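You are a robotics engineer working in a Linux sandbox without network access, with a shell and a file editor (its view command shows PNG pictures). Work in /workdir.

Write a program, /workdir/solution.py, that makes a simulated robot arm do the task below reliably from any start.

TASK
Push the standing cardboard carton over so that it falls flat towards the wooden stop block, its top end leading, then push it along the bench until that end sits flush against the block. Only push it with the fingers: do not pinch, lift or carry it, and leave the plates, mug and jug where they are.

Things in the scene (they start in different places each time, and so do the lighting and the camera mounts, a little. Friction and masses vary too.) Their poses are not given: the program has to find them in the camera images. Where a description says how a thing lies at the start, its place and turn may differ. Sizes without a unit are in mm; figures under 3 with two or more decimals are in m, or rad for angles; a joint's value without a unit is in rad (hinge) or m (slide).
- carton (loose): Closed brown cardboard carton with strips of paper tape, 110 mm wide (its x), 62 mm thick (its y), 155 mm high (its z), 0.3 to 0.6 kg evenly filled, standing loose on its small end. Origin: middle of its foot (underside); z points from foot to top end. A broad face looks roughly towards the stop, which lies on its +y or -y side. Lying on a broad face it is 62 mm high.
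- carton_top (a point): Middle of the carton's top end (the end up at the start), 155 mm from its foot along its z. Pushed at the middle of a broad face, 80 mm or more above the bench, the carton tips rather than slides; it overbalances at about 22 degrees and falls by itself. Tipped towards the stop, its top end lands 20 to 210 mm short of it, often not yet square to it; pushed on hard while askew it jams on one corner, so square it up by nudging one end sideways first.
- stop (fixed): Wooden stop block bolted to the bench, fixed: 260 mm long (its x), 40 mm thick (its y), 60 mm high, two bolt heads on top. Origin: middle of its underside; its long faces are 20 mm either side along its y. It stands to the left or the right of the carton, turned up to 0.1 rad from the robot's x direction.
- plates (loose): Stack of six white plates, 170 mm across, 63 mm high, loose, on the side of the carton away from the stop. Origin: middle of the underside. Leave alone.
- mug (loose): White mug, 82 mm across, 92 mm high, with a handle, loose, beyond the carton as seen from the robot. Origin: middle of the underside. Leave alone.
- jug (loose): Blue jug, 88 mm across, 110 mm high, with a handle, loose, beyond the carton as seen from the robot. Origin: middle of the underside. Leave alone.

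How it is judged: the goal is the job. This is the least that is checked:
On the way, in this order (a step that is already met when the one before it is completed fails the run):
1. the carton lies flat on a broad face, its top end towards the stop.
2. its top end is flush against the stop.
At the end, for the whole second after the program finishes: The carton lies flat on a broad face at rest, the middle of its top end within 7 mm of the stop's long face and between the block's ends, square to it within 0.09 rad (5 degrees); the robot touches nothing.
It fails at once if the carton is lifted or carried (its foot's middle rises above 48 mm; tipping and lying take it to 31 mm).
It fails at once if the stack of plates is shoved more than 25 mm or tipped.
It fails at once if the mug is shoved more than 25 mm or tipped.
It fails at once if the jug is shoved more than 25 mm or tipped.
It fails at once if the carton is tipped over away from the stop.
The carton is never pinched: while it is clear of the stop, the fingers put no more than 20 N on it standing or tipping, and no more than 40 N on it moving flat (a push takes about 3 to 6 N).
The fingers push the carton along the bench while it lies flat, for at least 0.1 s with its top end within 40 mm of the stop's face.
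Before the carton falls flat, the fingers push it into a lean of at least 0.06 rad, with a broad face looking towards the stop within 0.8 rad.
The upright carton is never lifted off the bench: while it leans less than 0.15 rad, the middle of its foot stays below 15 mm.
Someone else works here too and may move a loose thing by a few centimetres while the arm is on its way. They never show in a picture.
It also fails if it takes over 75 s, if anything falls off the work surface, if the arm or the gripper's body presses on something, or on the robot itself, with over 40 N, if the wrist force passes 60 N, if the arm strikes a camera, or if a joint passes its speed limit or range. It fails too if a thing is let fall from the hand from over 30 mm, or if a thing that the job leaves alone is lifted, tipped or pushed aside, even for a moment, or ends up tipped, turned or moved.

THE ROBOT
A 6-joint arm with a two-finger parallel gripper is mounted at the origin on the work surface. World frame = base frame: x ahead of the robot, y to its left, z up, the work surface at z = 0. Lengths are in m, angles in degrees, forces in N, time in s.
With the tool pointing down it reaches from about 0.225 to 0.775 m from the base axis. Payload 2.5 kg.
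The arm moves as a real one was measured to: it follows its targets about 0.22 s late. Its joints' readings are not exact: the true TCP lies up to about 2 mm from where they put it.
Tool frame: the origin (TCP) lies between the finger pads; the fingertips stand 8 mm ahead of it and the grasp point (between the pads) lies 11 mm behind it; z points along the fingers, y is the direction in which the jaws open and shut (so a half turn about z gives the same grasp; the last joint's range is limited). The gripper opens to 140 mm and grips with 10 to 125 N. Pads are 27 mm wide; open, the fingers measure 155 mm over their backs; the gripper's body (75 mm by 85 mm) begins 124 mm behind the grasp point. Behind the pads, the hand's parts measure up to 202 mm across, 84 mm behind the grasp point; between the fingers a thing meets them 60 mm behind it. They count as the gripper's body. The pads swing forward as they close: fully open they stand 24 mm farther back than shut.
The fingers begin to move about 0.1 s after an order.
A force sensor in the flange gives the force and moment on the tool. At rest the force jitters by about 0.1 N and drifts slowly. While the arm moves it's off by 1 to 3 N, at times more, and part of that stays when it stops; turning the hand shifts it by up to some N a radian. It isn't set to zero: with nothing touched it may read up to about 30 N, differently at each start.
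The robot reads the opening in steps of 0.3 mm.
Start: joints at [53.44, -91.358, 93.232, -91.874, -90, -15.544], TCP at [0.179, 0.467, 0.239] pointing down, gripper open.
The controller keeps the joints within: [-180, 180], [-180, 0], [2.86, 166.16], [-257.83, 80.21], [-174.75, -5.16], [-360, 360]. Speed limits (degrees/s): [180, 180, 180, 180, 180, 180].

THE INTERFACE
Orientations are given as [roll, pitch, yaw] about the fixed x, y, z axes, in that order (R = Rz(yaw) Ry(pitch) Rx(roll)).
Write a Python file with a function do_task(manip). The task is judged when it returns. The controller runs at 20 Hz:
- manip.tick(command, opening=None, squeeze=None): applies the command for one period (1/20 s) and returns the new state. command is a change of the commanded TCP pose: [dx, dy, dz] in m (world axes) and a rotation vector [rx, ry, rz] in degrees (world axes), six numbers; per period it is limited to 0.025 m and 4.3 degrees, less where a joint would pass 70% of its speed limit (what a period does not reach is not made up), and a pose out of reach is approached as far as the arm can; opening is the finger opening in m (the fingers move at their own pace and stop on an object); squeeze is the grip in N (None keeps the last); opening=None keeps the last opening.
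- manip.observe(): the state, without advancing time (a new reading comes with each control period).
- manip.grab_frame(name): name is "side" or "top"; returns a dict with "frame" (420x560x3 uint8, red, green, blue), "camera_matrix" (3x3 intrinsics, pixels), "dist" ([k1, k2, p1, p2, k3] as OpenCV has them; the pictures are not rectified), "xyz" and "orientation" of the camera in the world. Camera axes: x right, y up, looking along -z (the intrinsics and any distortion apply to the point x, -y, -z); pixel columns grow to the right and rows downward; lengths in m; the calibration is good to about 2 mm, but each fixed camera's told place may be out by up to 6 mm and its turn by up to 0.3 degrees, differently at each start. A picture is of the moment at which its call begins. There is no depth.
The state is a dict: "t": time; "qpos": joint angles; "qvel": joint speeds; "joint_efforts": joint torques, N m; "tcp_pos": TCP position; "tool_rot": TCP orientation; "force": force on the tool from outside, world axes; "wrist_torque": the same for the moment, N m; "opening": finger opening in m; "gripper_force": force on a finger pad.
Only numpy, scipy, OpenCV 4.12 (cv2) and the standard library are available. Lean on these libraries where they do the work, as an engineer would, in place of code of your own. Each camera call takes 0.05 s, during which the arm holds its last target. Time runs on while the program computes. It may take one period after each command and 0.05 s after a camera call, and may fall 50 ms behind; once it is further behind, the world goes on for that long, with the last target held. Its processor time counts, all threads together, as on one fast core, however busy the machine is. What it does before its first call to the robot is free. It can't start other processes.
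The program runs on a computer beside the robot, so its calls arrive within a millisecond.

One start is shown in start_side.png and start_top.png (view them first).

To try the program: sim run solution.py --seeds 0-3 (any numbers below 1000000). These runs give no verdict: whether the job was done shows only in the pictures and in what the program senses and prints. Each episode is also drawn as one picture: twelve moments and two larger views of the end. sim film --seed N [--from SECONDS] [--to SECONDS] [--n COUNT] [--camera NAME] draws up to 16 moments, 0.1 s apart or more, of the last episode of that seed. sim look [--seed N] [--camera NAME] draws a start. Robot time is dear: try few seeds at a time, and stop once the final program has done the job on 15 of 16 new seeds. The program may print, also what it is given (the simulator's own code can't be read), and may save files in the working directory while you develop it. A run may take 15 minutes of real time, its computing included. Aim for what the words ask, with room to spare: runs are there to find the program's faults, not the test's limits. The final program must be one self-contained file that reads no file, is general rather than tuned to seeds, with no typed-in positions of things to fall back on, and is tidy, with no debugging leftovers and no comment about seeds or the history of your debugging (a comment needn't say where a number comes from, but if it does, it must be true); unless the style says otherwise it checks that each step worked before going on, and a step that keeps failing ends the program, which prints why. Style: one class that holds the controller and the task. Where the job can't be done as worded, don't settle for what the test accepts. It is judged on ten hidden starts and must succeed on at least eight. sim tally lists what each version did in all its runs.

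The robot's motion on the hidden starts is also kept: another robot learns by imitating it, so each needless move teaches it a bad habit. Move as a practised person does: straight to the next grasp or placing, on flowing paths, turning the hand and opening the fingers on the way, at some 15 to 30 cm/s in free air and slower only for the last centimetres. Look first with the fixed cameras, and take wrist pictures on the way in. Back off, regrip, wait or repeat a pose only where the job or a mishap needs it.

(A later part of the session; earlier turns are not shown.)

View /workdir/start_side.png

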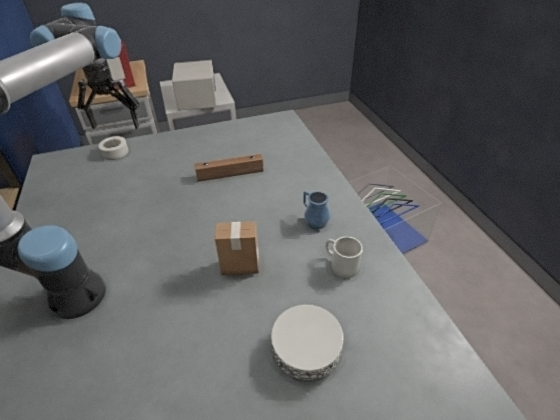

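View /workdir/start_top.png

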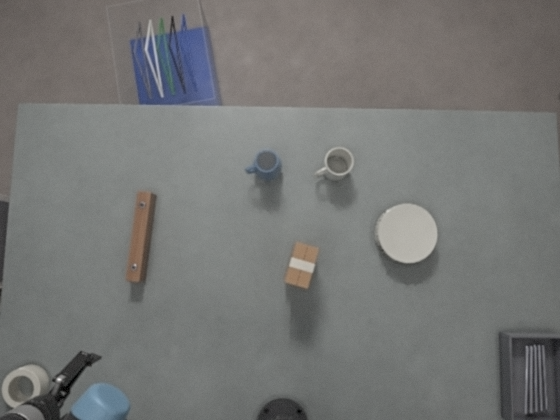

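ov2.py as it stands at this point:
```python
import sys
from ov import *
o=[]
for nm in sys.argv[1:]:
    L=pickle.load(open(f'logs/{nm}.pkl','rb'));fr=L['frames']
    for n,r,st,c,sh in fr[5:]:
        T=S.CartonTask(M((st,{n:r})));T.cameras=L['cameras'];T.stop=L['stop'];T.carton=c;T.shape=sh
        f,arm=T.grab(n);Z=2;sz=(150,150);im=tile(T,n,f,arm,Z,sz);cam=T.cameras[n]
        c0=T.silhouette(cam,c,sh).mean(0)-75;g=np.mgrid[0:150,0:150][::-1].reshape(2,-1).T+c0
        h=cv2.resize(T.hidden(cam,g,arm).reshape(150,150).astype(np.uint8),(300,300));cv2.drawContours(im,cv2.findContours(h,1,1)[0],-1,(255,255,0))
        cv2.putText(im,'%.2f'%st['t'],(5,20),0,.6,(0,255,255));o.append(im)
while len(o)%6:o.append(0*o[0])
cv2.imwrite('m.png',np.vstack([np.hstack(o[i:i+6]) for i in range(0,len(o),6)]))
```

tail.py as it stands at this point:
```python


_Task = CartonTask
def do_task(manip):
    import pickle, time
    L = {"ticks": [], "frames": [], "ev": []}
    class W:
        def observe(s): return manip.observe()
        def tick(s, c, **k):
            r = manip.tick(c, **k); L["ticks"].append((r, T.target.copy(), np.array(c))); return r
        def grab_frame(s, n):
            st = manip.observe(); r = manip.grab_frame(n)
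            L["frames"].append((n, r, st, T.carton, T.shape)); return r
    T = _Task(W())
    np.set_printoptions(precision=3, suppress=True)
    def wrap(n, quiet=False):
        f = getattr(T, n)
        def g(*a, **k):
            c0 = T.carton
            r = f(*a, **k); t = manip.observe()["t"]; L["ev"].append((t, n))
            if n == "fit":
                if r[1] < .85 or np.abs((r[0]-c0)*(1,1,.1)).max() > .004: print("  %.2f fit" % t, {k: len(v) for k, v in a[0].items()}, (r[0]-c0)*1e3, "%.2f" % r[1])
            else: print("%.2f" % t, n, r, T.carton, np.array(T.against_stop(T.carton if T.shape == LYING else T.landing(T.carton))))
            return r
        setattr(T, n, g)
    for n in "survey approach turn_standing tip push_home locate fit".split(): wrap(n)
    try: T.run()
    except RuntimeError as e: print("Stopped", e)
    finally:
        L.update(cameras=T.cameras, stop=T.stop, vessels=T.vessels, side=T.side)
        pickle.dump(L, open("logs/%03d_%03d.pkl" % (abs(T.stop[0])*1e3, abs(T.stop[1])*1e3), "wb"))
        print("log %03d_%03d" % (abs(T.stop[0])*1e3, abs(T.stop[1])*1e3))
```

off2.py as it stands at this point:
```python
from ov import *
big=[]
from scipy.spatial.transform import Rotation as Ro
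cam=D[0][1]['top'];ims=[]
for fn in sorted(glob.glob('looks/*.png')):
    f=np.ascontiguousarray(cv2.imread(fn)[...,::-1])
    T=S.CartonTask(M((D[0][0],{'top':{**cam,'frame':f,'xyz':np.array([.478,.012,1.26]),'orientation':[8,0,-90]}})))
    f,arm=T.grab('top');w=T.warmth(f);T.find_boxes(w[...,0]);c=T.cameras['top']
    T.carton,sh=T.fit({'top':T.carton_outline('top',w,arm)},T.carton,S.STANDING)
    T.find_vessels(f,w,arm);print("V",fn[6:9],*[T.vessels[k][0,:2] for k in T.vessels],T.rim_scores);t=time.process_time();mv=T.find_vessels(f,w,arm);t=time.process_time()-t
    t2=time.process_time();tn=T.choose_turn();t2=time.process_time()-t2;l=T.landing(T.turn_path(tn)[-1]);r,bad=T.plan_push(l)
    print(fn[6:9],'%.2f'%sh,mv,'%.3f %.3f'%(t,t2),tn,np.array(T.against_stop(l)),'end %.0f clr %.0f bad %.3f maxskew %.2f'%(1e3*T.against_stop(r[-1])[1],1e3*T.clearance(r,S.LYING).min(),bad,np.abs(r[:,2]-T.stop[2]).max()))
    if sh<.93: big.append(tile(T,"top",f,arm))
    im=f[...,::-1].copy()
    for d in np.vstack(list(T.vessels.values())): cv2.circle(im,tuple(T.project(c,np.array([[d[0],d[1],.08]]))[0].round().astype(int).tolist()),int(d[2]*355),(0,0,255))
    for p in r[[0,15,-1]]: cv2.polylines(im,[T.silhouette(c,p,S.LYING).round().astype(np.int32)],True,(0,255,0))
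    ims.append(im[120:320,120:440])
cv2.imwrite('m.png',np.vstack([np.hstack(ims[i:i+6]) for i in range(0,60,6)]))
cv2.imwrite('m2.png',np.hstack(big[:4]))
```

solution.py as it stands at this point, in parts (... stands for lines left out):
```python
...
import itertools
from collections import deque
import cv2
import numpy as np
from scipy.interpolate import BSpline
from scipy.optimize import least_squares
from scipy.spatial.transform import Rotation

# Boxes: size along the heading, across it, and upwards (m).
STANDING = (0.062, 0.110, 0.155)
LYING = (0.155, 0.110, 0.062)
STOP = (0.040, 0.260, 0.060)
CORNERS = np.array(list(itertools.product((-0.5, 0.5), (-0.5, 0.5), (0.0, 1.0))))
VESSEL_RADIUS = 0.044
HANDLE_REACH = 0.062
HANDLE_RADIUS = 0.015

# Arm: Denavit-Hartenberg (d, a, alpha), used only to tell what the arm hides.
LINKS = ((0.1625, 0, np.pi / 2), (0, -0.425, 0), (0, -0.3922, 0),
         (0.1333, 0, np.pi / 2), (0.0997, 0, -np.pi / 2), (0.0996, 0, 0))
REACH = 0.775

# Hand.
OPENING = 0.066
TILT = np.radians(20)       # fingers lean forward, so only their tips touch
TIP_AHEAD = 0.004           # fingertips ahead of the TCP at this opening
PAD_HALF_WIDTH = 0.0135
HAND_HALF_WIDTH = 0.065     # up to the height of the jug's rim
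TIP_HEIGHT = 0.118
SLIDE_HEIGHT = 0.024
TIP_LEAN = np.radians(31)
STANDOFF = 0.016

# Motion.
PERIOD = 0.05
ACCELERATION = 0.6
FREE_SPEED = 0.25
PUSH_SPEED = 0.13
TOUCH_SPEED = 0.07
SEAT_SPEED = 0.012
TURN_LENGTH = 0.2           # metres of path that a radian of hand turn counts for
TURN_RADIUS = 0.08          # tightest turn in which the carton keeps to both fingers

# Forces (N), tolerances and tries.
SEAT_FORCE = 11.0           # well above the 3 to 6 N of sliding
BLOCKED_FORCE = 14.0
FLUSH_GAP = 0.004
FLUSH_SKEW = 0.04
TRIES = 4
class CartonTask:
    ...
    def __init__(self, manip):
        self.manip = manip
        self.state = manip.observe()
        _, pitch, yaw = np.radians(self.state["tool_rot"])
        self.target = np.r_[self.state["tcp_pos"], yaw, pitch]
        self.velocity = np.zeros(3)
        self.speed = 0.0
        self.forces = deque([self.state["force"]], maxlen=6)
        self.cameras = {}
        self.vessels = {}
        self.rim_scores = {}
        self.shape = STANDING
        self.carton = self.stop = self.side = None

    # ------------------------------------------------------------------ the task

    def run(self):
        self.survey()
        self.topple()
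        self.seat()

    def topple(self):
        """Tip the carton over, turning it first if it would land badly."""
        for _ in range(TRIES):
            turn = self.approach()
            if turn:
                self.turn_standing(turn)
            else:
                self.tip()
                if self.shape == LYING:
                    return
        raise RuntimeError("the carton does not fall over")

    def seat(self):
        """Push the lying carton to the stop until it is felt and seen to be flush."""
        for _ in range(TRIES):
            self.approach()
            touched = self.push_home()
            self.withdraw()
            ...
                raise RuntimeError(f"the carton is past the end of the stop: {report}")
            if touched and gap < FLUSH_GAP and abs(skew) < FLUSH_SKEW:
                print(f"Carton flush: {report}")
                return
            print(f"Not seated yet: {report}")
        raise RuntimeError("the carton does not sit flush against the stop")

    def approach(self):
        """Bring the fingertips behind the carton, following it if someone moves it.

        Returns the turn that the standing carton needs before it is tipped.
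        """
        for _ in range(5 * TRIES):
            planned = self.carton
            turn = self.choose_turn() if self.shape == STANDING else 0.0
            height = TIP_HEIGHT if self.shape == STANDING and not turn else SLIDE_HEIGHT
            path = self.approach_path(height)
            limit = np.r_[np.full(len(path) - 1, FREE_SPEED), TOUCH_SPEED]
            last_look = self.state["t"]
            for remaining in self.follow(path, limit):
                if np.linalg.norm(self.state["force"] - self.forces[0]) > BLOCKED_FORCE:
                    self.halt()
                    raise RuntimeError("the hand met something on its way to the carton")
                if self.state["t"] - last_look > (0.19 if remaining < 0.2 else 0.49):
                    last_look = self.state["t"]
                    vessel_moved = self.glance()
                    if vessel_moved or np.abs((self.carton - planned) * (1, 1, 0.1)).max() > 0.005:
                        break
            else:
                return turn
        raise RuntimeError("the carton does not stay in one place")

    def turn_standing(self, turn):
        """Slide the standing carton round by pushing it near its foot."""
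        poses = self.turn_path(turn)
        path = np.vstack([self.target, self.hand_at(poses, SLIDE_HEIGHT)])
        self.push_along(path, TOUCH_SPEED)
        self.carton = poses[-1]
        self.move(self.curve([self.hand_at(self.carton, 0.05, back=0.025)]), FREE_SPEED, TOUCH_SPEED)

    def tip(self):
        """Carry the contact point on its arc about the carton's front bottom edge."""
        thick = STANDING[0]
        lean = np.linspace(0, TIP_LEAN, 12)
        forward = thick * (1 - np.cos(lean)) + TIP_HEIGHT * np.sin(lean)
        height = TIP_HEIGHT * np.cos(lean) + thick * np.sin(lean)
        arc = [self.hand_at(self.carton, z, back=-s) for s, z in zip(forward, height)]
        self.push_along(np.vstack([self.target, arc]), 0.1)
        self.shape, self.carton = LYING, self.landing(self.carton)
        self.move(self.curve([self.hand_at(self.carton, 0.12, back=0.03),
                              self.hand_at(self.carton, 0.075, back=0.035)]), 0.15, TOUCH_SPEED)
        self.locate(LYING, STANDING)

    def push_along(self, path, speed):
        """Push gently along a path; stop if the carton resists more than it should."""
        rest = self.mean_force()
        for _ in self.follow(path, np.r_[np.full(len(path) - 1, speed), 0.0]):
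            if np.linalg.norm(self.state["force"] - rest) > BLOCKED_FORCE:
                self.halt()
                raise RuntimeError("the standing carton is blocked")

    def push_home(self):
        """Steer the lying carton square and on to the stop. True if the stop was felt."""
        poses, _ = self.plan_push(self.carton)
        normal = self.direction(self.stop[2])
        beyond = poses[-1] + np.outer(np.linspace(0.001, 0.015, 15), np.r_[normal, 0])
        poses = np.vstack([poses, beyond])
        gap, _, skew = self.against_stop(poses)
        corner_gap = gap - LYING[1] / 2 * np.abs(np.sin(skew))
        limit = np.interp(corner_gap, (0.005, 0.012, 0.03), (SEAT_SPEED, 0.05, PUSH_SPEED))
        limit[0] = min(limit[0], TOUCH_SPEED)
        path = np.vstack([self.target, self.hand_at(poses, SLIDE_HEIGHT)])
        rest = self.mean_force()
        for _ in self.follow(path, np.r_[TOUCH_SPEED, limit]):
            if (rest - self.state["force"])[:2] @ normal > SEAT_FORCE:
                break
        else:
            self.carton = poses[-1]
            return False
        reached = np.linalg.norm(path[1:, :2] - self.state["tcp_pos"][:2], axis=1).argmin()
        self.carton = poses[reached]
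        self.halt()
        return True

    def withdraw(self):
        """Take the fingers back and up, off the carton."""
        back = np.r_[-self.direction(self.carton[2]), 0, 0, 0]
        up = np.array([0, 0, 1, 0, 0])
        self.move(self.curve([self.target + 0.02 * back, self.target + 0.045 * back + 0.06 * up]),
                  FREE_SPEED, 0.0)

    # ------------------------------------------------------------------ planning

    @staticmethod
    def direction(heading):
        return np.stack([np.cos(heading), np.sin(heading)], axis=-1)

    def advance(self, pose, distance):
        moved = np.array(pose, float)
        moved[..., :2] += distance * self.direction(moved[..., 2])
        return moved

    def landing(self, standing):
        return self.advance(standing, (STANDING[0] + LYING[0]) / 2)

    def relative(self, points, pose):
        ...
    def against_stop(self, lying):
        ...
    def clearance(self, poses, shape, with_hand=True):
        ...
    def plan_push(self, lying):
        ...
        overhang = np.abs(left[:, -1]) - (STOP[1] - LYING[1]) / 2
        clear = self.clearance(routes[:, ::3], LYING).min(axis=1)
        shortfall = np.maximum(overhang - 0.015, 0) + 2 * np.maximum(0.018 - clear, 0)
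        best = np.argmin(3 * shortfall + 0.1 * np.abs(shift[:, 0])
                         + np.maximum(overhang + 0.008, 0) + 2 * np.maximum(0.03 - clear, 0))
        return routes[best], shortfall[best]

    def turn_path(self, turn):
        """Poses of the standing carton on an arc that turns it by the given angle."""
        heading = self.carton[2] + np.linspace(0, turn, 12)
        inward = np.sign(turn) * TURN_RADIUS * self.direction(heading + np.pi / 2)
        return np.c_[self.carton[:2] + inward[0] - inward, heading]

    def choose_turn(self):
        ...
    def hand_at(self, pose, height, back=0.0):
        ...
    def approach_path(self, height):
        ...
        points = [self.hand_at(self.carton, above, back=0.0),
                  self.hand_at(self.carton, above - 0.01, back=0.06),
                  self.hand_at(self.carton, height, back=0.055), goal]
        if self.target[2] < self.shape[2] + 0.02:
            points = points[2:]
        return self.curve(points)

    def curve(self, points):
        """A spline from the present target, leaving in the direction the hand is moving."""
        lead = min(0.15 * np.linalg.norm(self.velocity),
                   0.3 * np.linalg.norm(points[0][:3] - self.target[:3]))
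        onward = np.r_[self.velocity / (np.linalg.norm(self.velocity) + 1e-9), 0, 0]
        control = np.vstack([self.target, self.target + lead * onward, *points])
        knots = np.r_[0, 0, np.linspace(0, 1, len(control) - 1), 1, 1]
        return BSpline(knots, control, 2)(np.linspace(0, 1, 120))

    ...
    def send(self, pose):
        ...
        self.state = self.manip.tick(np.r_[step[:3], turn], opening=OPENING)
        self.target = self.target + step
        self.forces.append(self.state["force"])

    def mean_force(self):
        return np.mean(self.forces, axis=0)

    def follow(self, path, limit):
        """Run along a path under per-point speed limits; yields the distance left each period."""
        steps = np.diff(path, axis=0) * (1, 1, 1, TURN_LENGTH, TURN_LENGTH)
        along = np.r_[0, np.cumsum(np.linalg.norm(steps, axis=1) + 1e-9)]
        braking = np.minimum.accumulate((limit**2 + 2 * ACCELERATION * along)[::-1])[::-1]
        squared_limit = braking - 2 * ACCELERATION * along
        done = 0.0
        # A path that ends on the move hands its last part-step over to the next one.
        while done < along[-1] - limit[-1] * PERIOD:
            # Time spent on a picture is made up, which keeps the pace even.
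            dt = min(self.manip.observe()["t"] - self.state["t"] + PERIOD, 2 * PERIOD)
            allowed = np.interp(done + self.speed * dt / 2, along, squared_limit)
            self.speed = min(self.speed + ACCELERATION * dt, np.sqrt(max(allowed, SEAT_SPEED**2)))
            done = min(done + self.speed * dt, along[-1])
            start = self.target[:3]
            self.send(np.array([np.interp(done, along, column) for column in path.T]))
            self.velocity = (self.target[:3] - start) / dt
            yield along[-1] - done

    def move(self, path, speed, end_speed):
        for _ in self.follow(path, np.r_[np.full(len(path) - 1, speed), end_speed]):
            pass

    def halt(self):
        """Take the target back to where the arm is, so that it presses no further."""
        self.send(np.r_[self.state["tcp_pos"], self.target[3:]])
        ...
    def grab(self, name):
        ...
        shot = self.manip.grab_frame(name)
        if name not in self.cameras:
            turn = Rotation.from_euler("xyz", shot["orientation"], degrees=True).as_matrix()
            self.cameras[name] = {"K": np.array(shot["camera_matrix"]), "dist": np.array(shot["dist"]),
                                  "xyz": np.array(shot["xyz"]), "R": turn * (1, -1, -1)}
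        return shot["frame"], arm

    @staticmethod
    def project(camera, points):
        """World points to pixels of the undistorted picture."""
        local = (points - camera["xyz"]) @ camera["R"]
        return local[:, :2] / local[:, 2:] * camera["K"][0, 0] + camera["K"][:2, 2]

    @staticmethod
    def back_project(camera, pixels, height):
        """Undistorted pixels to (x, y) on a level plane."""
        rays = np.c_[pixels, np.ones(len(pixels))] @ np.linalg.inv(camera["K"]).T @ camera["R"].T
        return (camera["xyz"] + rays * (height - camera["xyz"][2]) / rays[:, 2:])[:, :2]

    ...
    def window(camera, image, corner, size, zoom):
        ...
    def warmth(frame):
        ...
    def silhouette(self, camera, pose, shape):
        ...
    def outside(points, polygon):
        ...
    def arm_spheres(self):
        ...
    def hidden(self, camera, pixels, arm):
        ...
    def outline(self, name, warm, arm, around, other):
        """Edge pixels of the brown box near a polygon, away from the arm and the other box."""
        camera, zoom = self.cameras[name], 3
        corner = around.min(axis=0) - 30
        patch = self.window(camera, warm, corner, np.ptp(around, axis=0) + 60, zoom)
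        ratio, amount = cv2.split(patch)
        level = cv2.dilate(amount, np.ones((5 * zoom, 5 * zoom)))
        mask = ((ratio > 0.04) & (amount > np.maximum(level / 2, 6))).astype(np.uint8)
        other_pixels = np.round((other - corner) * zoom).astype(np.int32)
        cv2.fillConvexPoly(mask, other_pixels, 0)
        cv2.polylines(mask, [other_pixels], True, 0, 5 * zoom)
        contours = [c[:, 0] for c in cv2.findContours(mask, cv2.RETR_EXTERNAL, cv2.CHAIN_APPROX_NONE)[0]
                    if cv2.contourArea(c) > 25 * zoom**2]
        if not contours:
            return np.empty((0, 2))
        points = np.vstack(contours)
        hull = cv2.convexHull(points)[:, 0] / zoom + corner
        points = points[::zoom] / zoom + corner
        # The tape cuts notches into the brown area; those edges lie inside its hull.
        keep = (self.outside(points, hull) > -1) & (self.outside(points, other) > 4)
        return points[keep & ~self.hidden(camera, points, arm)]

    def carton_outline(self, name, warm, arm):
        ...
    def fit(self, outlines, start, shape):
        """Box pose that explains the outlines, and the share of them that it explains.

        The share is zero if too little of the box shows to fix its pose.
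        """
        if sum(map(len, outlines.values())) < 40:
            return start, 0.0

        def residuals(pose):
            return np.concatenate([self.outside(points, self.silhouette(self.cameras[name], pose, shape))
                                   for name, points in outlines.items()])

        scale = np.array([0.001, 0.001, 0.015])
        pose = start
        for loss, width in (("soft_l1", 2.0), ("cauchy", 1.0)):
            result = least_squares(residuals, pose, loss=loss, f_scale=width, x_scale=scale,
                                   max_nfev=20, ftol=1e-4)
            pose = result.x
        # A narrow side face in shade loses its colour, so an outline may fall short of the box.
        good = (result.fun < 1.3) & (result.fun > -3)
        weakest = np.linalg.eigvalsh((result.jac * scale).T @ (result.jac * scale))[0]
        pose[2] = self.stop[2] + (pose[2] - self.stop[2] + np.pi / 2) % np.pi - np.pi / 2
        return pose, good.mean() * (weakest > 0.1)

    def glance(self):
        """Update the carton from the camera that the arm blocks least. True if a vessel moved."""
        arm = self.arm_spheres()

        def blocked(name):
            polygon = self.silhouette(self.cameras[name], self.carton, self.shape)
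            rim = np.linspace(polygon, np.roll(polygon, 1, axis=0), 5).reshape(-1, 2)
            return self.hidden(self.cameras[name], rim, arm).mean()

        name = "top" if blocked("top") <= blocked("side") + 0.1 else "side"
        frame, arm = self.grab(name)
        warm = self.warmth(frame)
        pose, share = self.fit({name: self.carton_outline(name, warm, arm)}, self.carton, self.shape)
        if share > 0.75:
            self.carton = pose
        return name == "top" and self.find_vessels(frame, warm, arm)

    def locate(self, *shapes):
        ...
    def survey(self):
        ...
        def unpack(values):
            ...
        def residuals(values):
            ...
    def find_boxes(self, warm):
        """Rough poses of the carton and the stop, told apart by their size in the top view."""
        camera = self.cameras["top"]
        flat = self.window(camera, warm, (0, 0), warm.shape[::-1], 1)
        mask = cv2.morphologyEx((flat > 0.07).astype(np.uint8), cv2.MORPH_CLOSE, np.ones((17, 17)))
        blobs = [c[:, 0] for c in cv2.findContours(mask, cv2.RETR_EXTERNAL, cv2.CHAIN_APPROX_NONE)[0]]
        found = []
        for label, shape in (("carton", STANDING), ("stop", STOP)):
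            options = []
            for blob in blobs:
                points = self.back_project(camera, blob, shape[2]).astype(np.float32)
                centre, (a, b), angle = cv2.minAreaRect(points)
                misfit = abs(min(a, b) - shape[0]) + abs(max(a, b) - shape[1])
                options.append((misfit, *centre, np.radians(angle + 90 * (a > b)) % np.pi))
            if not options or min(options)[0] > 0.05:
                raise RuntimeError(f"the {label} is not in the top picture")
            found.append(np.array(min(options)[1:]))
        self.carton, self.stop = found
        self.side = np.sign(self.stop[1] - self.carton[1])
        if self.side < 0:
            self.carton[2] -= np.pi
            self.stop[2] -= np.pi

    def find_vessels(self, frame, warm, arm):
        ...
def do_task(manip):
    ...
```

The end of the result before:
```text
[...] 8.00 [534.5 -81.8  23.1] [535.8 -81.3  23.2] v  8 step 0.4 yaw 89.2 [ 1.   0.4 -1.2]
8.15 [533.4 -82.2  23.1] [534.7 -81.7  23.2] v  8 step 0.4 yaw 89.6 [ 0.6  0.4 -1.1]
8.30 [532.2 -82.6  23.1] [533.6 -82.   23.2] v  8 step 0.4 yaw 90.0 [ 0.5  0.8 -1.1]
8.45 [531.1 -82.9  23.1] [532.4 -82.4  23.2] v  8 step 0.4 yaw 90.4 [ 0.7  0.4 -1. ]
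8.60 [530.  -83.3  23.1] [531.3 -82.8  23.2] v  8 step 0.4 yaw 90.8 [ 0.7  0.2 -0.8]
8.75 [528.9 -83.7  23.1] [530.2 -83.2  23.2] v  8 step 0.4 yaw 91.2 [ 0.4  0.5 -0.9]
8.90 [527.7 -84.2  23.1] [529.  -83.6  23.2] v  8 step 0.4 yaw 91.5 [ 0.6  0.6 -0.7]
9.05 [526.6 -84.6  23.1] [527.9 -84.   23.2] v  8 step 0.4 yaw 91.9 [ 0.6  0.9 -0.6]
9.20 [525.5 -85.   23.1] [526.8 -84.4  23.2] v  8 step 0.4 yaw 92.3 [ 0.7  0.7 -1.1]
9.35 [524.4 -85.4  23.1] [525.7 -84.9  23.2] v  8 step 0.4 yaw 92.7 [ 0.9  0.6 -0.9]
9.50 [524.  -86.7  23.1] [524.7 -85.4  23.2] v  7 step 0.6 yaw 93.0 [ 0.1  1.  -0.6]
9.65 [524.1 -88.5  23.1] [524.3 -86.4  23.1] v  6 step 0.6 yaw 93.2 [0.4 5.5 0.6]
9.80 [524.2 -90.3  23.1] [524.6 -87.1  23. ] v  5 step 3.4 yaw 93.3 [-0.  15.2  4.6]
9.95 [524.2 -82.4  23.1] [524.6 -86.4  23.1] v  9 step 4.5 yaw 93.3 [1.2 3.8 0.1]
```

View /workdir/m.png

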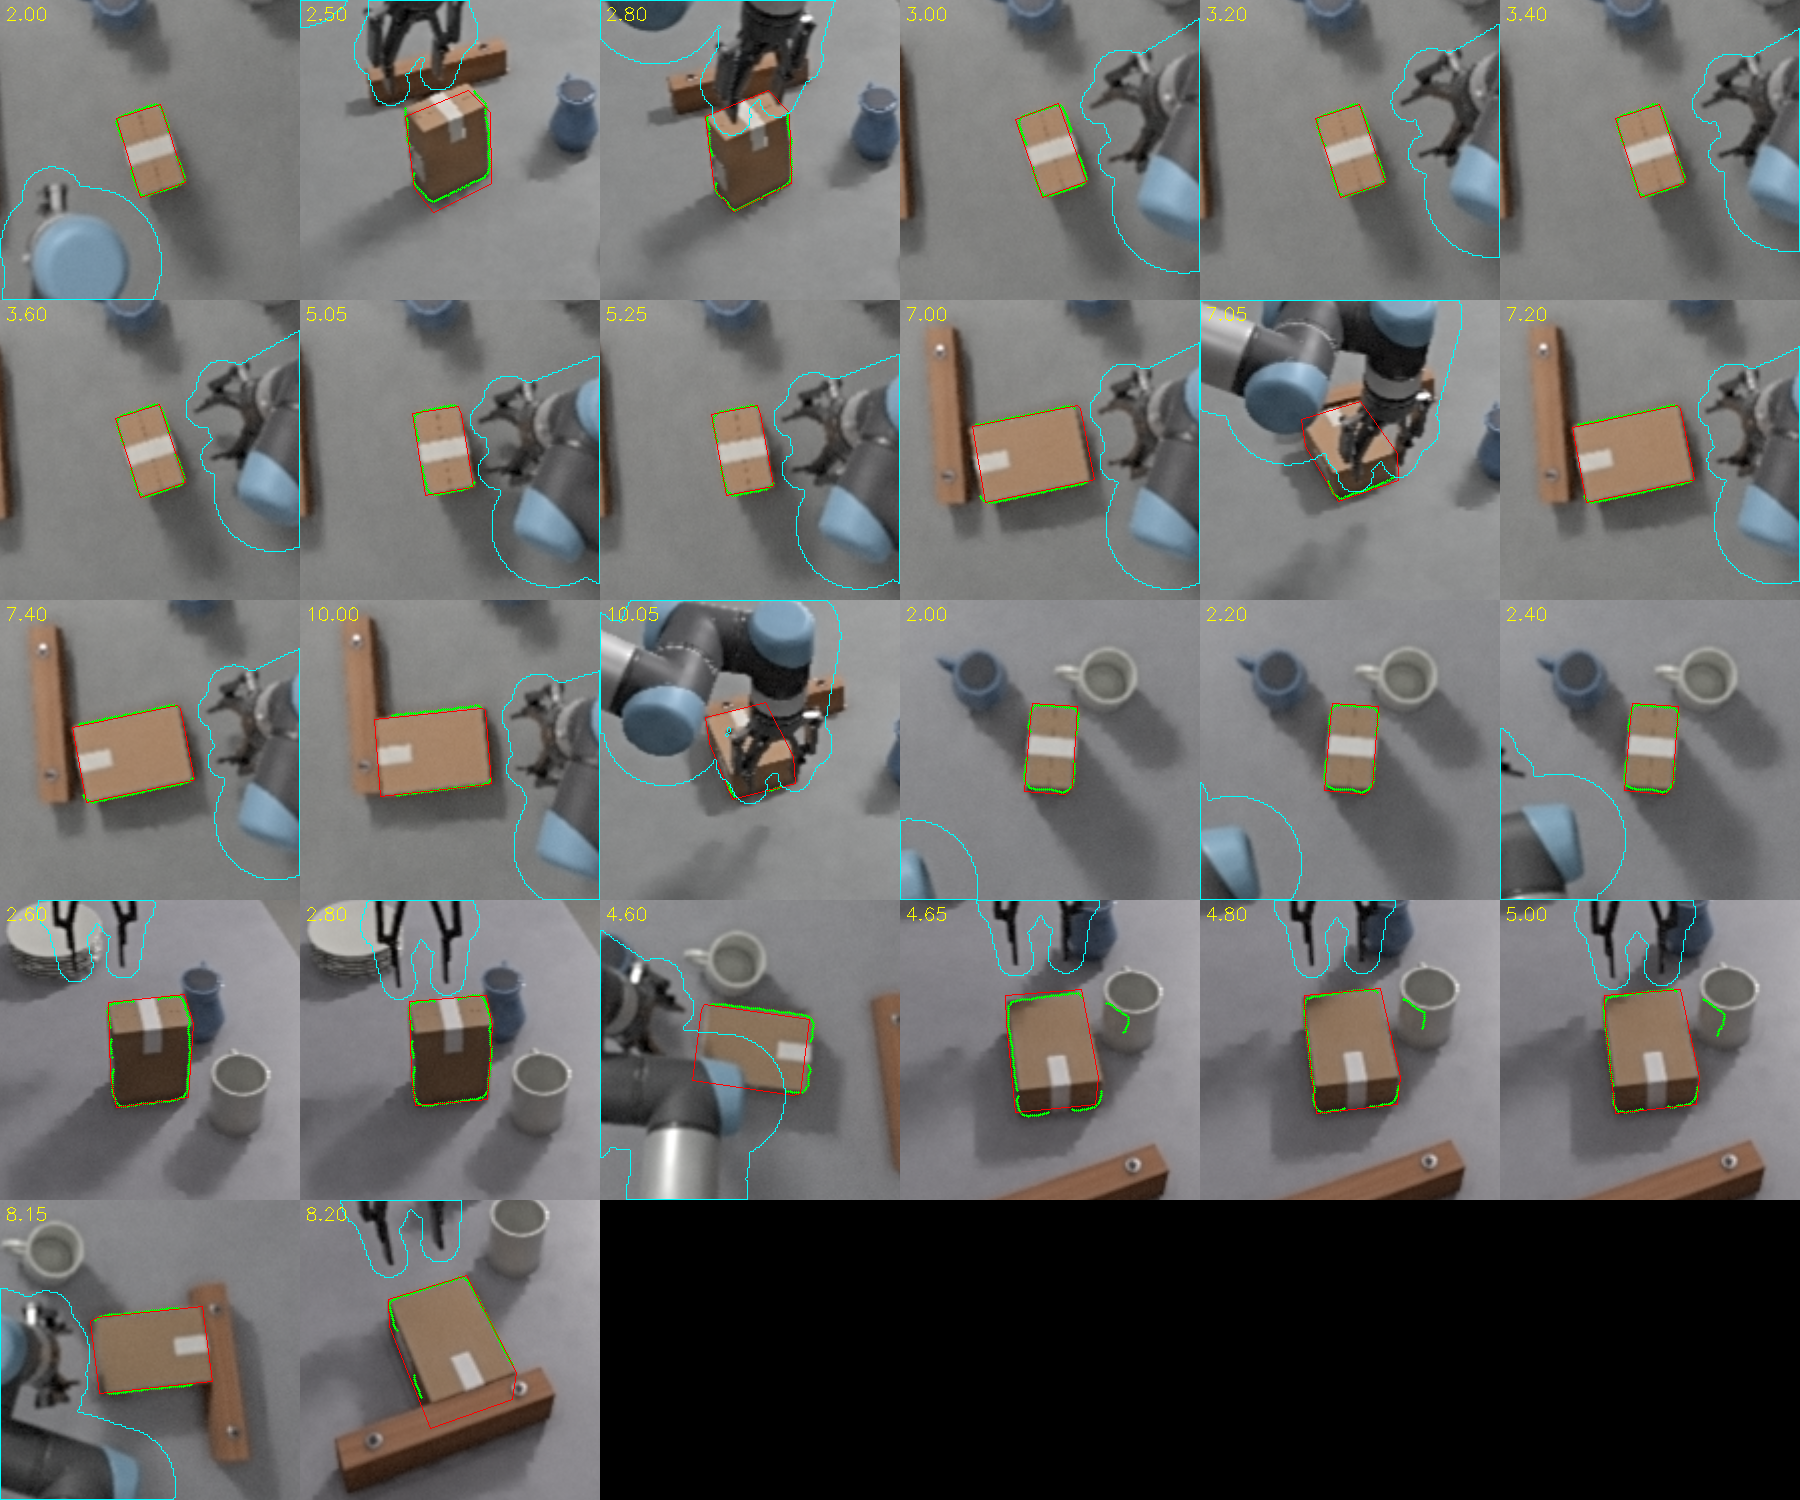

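```bash
cd /workdir; python3 - <<'E'
s=open('solution.py').read()
def rep(a,b):
    global s
    assert s.count(a)==1,a
    s=s.replace(a,b)
def block(a,b,new):
    global s
    i=s.index(a);j=s.index(b,i);s=s[:i]+new+s[j:]
rep("TIP_HEIGHT = 0.118","TIP_HEIGHT = 0.127          # also keeps the fingertips above the jug")
rep("VESSEL_RADIUS =","LANDING_SLIDE = 0.006       # the carton skids forward as it lands\nLANDING_GAP = 0.010         # least room to leave between its top end and the stop\nVESSEL_RADIUS =")
rep("FREE_SPEED = 0.25\n","FREE_SPEED = 0.25\nNEAR_SPEED = 0.17\n")
rep("TRIES = 4","TRIES = 5")
rep("self.carton = self.stop = self.side = None","self.carton = self.stop = None")
block("    def topple(","    def seat(",'''    def topple(self):
        """Tip the carton over, sliding it first if it would land badly from where it stands."""
        for _ in range(TRIES):
            slide = self.approach()
            if slide is not None:
                self.slide_standing(slide)
                continue
            self.tip()
            if self.shape == LYING:
                return
        raise RuntimeError("the carton does not fall over")

''')
block("    def approach(","    def tip(",'''    def approach(self):
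        """Bring the fingertips to the carton, planning anew if someone moves a thing.

        Returns the slide that the standing carton needs before it is tipped, or None.
        """
        for _ in range(4 * TRIES):
            slide = self.plan_slide() if self.shape == STANDING else None
            if slide is not None:
                path = self.approach_path(slide[0], SLIDE_HEIGHT)
            else:
                path = self.approach_path(self.carton, TIP_HEIGHT if self.shape == STANDING else SLIDE_HEIGHT)
            distance = np.linalg.norm(path[:, :3] - path[-1, :3], axis=1)
            limit = np.interp(distance, (0, 0.02, 0.08, 0.14), (TOUCH_SPEED, NEAR_SPEED, NEAR_SPEED, FREE_SPEED))
            last_look = self.state["t"]
            for remaining in self.follow(path, limit):
                if np.linalg.norm(self.state["force"] - self.forces[0]) > BLOCKED_FORCE:
                    self.halt()
                    raise RuntimeError("the hand met something on its way to the carton")
                if self.state["t"] - last_look > (0.19 if remaining < 0.22 else 0.49):
                    last_look = self.state["t"]
                    if self.glance():
                        break
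            else:
                return slide
        raise RuntimeError("things keep moving while the hand is on its way")

    def slide_standing(self, poses):
        """Slide the standing carton through the given poses by pushing it near its foot."""
        self.push_along(self.hand_at(poses, SLIDE_HEIGHT), TOUCH_SPEED)
        self.move([self.hand_at(poses[-1], 0.05, back=0.025)], NEAR_SPEED, TOUCH_SPEED)
        self.carton = self.facing_stop(poses[-1])
        self.locate(STANDING, LYING)

''')
rep('''        thick = STANDING[0]
''','''        if self.clearance(self.landing(self.carton), LYING, with_hand=False) < 0:
            raise RuntimeError("the carton would fall on the mug or the jug")
        thick = STANDING[0]
''')
rep("self.push_along(np.vstack([self.target, arc]), 0.1)","self.push_along(arc, TIP_SPEED)")
rep("TOUCH_SPEED = 0.07","TIP_SPEED = 0.10\nTOUCH_SPEED = 0.07")
rep('''        self.move(self.curve([self.hand_at(self.carton, 0.12, back=0.03),
                              self.hand_at(self.carton, 0.075, back=0.035)]), 0.15, TOUCH_SPEED)
''','''        # The foot swings up as the carton falls; the fingers pass behind and above it.
        self.move([self.hand_at(self.carton, 0.125, back=0.032), self.hand_at(self.carton, 0.08, back=0.036)],
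                  NEAR_SPEED, TIP_SPEED)
''')
rep("in self.follow(path, np.r_[np.full(len(path) - 1, speed), 0.0]):","in self.follow(np.vstack([self.target, path]), np.r_[np.full(len(path), speed), 0.0]):")
block("        gap, _, skew = self.against_stop(poses)\n        corner","        rest = self.mean",'''        path = np.vstack([self.target, self.hand_at(poses, SLIDE_HEIGHT)])
        # Near the stop it is the speed of closing in that is kept low, not that of squaring up.
        gap, _, skew = self.against_stop(poses)
        corner_gap = gap - LYING[1] / 2 * np.abs(np.sin(skew))
        closing = np.interp(corner_gap, (0.005, 0.012, 0.03), (SEAT_SPEED, 0.05, PUSH_SPEED))
        travel = np.gradient(self.path_length(path[1:])) / np.maximum(-np.gradient(gap), 1e-6)
        limit = np.minimum(closing * travel, PUSH_SPEED)
        limit[0] = min(limit[0], TOUCH_SPEED)
''')
rep('''        self.move(self.curve([self.target + 0.02 * back, self.target + 0.045 * back + 0.06 * up]),
                  FREE_SPEED, 0.0)''','''        self.move([self.target + 0.02 * back, self.target + 0.045 * back + 0.06 * up], FREE_SPEED, 0.0)''')
rep('''(STANDING[0] + LYING[0]) / 2)
''','''(STANDING[0] + LYING[0]) / 2 + LANDING_SLIDE)

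    def facing_stop(self, pose):
        """The same footprint, with the heading that points towards the stop."""
        return np.r_[pose[:2], self.stop[2] + (pose[2] - self.stop[2] + np.pi / 2) % np.pi - np.pi / 2]
''')
rep('''        pose[2] = self.stop[2] + (pose[2] - self.stop[2] + np.pi / 2) % np.pi - np.pi / 2
        return pose, good''','''        return self.facing_stop(pose), good''')
block("    def turn_path(","    def curve(",'''    def plan_slide(self):
        """Poses through which to slide the standing carton before tipping it, or None.

        It is moved back if it has no room to fall, and turned a little if it would
        otherwise land close to the mug or the jug or end up past the end of the block.
        """
        gap, _, skew = self.against_stop(self.landing(self.carton))
        lacking = max(LANDING_GAP, LYING[1] / 2 * abs(skew) - 0.003) - gap
        if lacking > 0:
            away = self.carton + (0, 0, np.pi)
            return np.linspace(away, self.advance(away, lacking + 0.03), 12)

        best, best_cost = None, np.inf
        for turn in (0.0, 0.15, -0.15, 0.25, -0.25, 0.35, -0.35, 0.5, -0.5):
            heading = self.carton[2] + np.linspace(0, turn, 12)
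            inward = np.sign(turn) * TURN_RADIUS * self.direction(heading + np.pi / 2)
            poses = np.c_[self.carton[:2] + inward[0] - inward, heading]
            landed = self.landing(poses[-1])
            gap, _, skew = self.against_stop(landed)
            cost = (self.plan_push(landed)[1]
                    + 4 * max(0.02 - self.clearance(landed, LYING, with_hand=False), 0))
            if turn:
                cost += (0.005 + 0.01 * abs(turn)
                         + 4 * max(0.01 - self.clearance(poses, STANDING).min(), 0)
                         + 4 * max(LANDING_GAP + LYING[1] / 2 * abs(skew) - gap, 0))
            if cost < best_cost:
                best, best_cost = poses if turn else None, cost
            if best_cost < 0.005:
                break
        return best

    def hand_at(self, pose, height, back=0.0):
        """Hand pose with the fingertips' leading edges at the carton's rear face, or `back` short of it."""
        lead = TIP_AHEAD * np.sin(TILT) + PAD_HALF_WIDTH * np.cos(TILT)
        drop = TIP_AHEAD * np.cos(TILT) - PAD_HALF_WIDTH * np.sin(TILT)
        x, y, heading = self.advance(pose, -self.shape[0] / 2 - back - lead).T
        pitch = -np.sign(np.sin(heading)) * TILT
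        return np.stack(np.broadcast_arrays(x, y, height + drop, heading % np.pi, pitch), axis=-1)

    def approach_path(self, pose, height):
        """A curve to just behind the carton; over its top if the hand is on the other side."""
        goal = self.hand_at(pose, height, back=STANDOFF)
        behind = STANDOFF - self.relative(self.target, np.r_[goal[:2], pose[2]])[0]
        above = self.shape[2] + 0.05
        if behind < -self.shape[0] / 2:
            points = [self.hand_at(pose, above), self.hand_at(pose, above - 0.01, back=0.055),
                      self.hand_at(pose, height, back=0.04)]
            if self.target[2] < above - 0.025:
                points.insert(0, np.r_[self.target[:2], above + 0.01, self.target[3:]])
        elif behind < 0.008:
            points = [self.hand_at(pose, self.target[2], back=0.045), self.hand_at(pose, height, back=0.035)]
        elif behind > 0.07 and height < TIP_HEIGHT <= self.target[2]:
            # Stay above the plates until close to the carton.
            points = [self.hand_at(pose, TIP_HEIGHT, back=0.045), self.hand_at(pose, height, back=0.035)]
        else:
            points = [self.hand_at(pose, height, back=np.clip(behind, 0.032, 0.08))]
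        return self.curve([*points, goal])

''')
rep('''    def follow(self, path, limit):''','''    @staticmethod
    def path_length(path):
        """Distance along a path of hand poses, turns included."""
        steps = np.diff(path, axis=0) * (1, 1, 1, TURN_LENGTH, TURN_LENGTH)
        return np.r_[0, np.cumsum(np.linalg.norm(steps, axis=1) + 1e-9)]

    def follow(self, path, limit):''')
rep('''        steps = np.diff(path, axis=0) * (1, 1, 1, TURN_LENGTH, TURN_LENGTH)
        along = np.r_[0, np.cumsum(np.linalg.norm(steps, axis=1) + 1e-9)]
''','''        along = self.path_length(path)
''')
rep('''    def move(self, path, speed, end_speed):
''','''    def move(self, points, speed, end_speed):
        path = self.curve(points)
''')
rep('''        mask = ((ratio > 0.04) & (amount > np.maximum(level / 2, 6))).astype(np.uint8)
''','''        near_brown = cv2.dilate(ratio, np.ones((7 * zoom, 7 * zoom))) > 0.085
        mask = (near_brown & (ratio > 0.04) & (amount > np.maximum(level / 2, 6))).astype(np.uint8)
''')
rep('''Update the carton from the camera that the arm blocks least. True if a vessel moved.''','''Look with the camera that the arm blocks least. True if a thing has moved.''')
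rep('''        if share > 0.75:
            self.carton = pose
        return name == "top" and self.find_vessels(frame, warm, arm)
''','''        moved = share > 0.75 and np.any(np.abs(pose - self.carton) > (0.005, 0.005, 0.08))
        if moved:
            self.carton = pose
        return (name == "top" and self.find_vessels(frame, warm, arm)) or moved
''')
rep('''        self.side = np.sign(self.stop[1] - self.carton[1])
        if self.side < 0:
''','''        if self.stop[1] < self.carton[1]:
''')
open('solution.py','w').write(s)
t=open('tail.py').read().replace('turn_standing','slide_standing').replace(', side=T.side','').replace('% t, n, r, T','% t, n, (r[-1]-r[0] if isinstance(r,np.ndarray) else r), T')
open('tail.py','w').write(t)
t=open('off2.py').read().replace("tn=T.choose_turn()","sl=T.plan_slide();tn=0.0 if sl is None else round(sl[-1,2]-T.carton[2],2)").replace("T.turn_path(tn)[-1]","T.carton if sl is None else T.facing_stop(sl[-1])").replace("cv2.imwrite('m2.png',np.hstack(big[:4]))","").replace('print("V"','print("V",np.percentile(w[...,0][cv2.fillConvexPoly(np.zeros((420,560),np.uint8),T.silhouette(c,T.carton,S.STANDING).astype(np.int32),1)>0],70)')
open('off2.py','w').write(t)
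E
python3 off2.py > o.txt; grep -v ^V o.txt| awk '$3=="True" || $6!="0.0" || $2<0.93'; grep ^V o.txt | sort -k2 -n | head -3; python3 ov2.py 528_382
```

View /workdir/m.png

```text
102 1.00 False 0.013 0.010 0.15 [ 0.0986 -0.0851 -0.0116] end -71 clr 130 bad 0.000 maxskew 0.25
123 1.00 False 0.014 0.008 0.15 [ 0.0305 -0.0938  0.162 ] end -91 clr 116 bad 0.001 maxskew 0.16
124 1.00 False 0.018 0.007 -0.15 [ 0.1039  0.0883 -0.0963] end 69 clr 114 bad 0.000 maxskew 0.30
126 1.00 False 0.021 0.012 -0.15 [0.0252 0.0744 0.0635] end 75 clr 122 bad 0.000 maxskew 0.06
138 1.00 False 0.023 0.012 -0.5 [ 0.21    0.0851 -0.0418] end 69 clr 30 bad 0.000 maxskew 0.12
145 1.00 False 0.016 0.000 3.14 [ 0.0393  0.0083 -0.2169] end 4 clr 112 bad 0.000 maxskew 0.22
153 1.00 False 0.013 0.010 -0.25 [ 0.1238  0.058  -0.0326] end 56 clr 34 bad 0.000 maxskew 0.03
V 0.10933782 138 [ 0.7482 -0.0762] [0.7332 0.1458] {'mug': 0.10585571825504303, 'jug': 0.009583373554050922}
V 0.111604154 100 [0.7663 0.1562] [ 0.7183 -0.1018] {'mug': 0.10473103821277618, 'jug': 0.010435697622597218}
V 0.11716134 136 [0.7534 0.1479] [ 0.7744 -0.1221] {'mug': 0.09137149155139923, 'jug': 0.012857021763920784}
```

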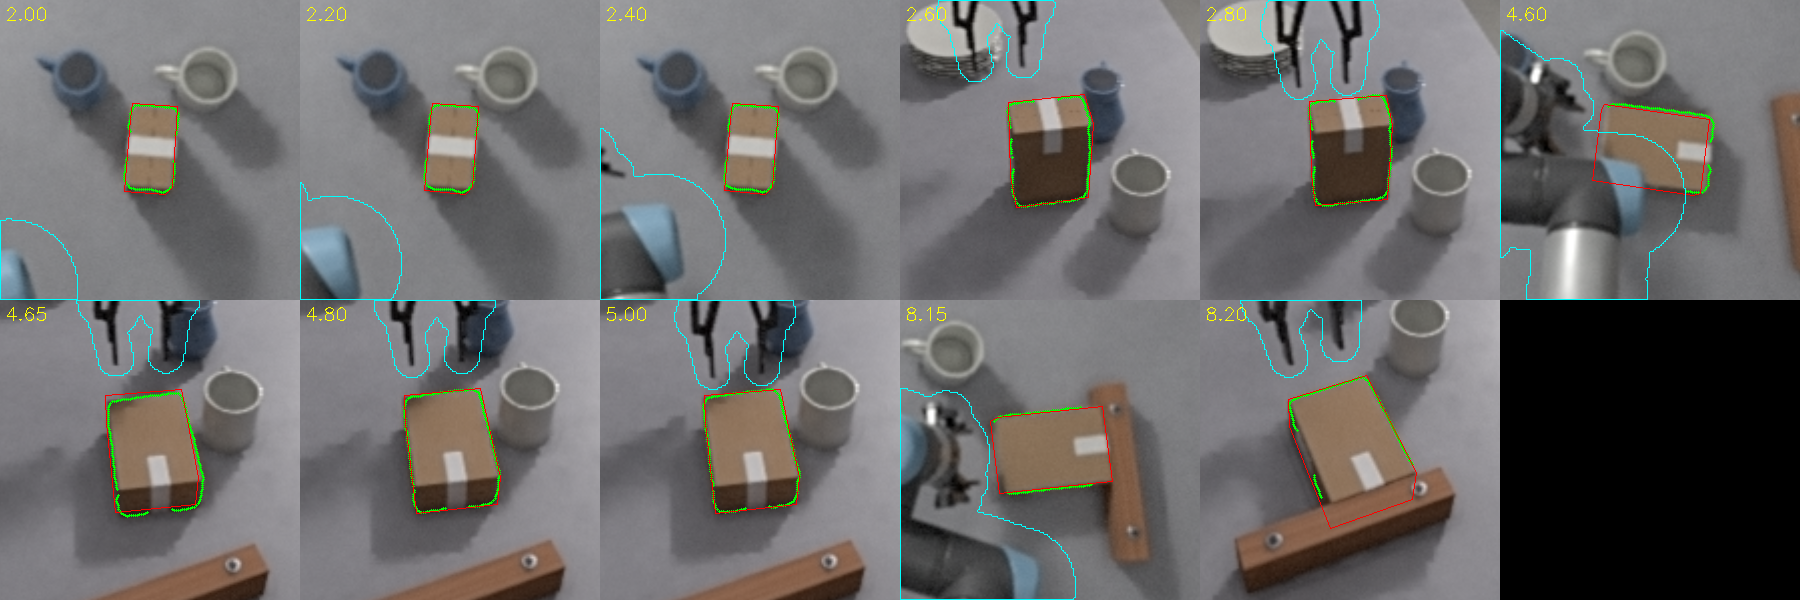

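```bash
cd /workdir; sed -i 's/> 0.085$/> 0.075/; s/(flat > 0.07)/(flat > 0.06)/; s/self.locate(STANDING, LYING)/self.locate(STANDING)/' solution.py; python3 off2.py > o.txt; grep -v ^V o.txt| awk '$3=="True" || $2<0.93'; cat solution.py tail.py > dev.py; sed 's/^LANDING_GAP = 0.010/LANDING_GAP = 0.020/' dev.py > dev2.py; sim run dev2.py --seeds 145; sim run dev.py --seeds 123,142,122
```

```text
seed 145: ran (13.95 s)
  peaks (forces smoothed over 0.04 s; joint_speed as a share of its limit): {'wrist_N': 18.43, 'joint_speed': 0.28}
  printed:
    0.10 survey None [ 0.558 -0.054 -1.726] [ 0.011 -0.003 -0.212]
    4.10 approach [0.006 0.039 0.   ] [ 0.558 -0.054 -1.726] [ 0.011 -0.003 -0.212]
    5.45 locate None [ 0.564 -0.016 -1.72 ] [ 0.048  0.006 -0.206]
    5.45 slide_standing None [ 0.564 -0.016 -1.72 ] [ 0.048  0.006 -0.206]
    7.65 approach None [ 0.564 -0.016 -1.72 ] [ 0.048  0.006 -0.206]
    9.45 locate None [ 0.547 -0.131 -1.707] [ 0.047  0.008 -0.193]
    9.45 tip None [ 0.547 -0.131 -1.707] [ 0.047  0.008 -0.193]
    9.85 approach None [ 0.547 -0.131 -1.707] [ 0.047  0.008 -0.193]
    11.80 push_home True [ 0.532 -0.179 -1.514] [-0.002  0.004  0.   ]
      12.65 fit {'top': 96, 'side': 90} [4.118 2.243 7.534] 1.00
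    12.65 locate None [ 0.536 -0.177 -1.507] [0.    0.009 0.008]
    Carton flush: gap 0.0 mm, 9 mm off the block's middle, skew 0.4 deg
    log 532_274
seed 145 drawn, picture: /workdir/pics/film_15_145.png
1 run
seed 123: ran (11.25 s)
  peaks (forces smoothed over 0.04 s; joint_speed as a share of its limit): {'wrist_N': 17.23, 'joint_speed': 0.19}; upsets: ['carton was moved 18 mm at 1.9 s']
  printed:
    0.10 survey None [ 0.495 -0.047 -1.593] [ 0.052 -0.126  0.025]
      1.95 fit {'top': 99} [15.459 -7.904  4.061] 1.00
    3.20 approach [ 0.001 -0.012  0.15 ] [ 0.51  -0.055 -1.588] [ 0.045 -0.11   0.029]
    4.45 locate None [ 0.512 -0.064 -1.442] [ 0.039 -0.079  0.175]
    4.45 slide_standing None [ 0.512 -0.064 -1.442] [ 0.039 -0.079  0.175]
    5.00 approach None [ 0.512 -0.064 -1.442] [ 0.039 -0.079  0.175]
    6.75 locate None [ 0.528 -0.177 -1.432] [ 0.039 -0.077  0.185]
    6.75 tip None [ 0.528 -0.177 -1.432] [ 0.039 -0.077  0.185]
    7.15 approach None [ 0.528 -0.177 -1.432] [ 0.039 -0.077  0.185]
    9.10 push_home True [ 0.545 -0.218 -1.617] [-0.002 -0.073  0.   ]
    9.95 locate None [ 0.546 -0.215 -1.618] [ 0.001 -0.072 -0.001]
    Carton flush: gap 0.9 mm, -72 mm off the block's middle, skew -0.1 deg
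    log 613_316
seed 142: ran (11.2 s)
  peaks (forces smoothed over 0.04 s; joint_speed as a share of its limit): {'wrist_N': 27.14, 'joint_speed': 0.33}
  printed:
    0.10 survey None [0.541 0.017 1.947] [0.211 0.077 0.432]
    3.75 approach None [0.541 0.017 1.947] [0.211 0.077 0.432]
    5.50 locate None [0.495 0.126 1.97 ] [0.209 0.082 0.455]
    5.50 tip None [0.495 0.126 1.97 ] [0.209 0.082 0.455]
    5.95 approach None [0.495 0.126 1.97 ] [0.209 0.082 0.455]
    9.05 push_home True [0.473 0.321 1.515] [0.008 0.081 0.   ]
      9.90 fit {'top': 141, 'side': 10} [-5.345  6.785 25.132] 0.87
    9.90 locate None [0.468 0.328 1.54 ] [0.002 0.089 0.025]
    Carton flush: gap 1.5 mm, 89 mm off the block's middle, skew 1.4 deg
    log 559_421
seed 122: ran (12.0 s)
  peaks (forces smoothed over 0.04 s; joint_speed as a share of its limit): {'wrist_N': 18.04, 'joint_speed': 0.28}; upsets: ['carton was moved 25 mm at 3.0 s']
  printed:
    0.10 survey None [ 0.597 -0.062  1.565] [ 0.232 -0.118  0.082]
      3.20 fit {'side': 125} [ -2.146 -23.822   6.221] 1.00
    4.05 approach None [ 0.595 -0.086  1.571] [ 0.256 -0.117  0.089]
      5.85 fit {'top': 164, 'side': 41} [-4.801 -0.748 14.824] 1.00
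    5.85 locate None [0.59  0.028 1.586] [ 0.258 -0.111  0.103]
    5.85 tip None [0.59  0.028 1.586] [ 0.258 -0.111  0.103]
    6.25 approach None [0.59  0.028 1.586] [ 0.258 -0.111  0.103]
    9.85 push_home True [0.562 0.29  1.483] [-0.001 -0.068  0.   ]
    10.70 locate None [0.559 0.291 1.497] [-0.002 -0.064  0.014]
    Carton flush: gap -2.1 mm, -64 mm off the block's middle, skew 0.8 deg
    log 502_391
seed 122 drawn, picture: /workdir/pics/film_18_122.png
seed 123 drawn, picture: /workdir/pics/film_18_123.png
seed 142 drawn, picture: /workdir/pics/film_18_142.png
3 run
```

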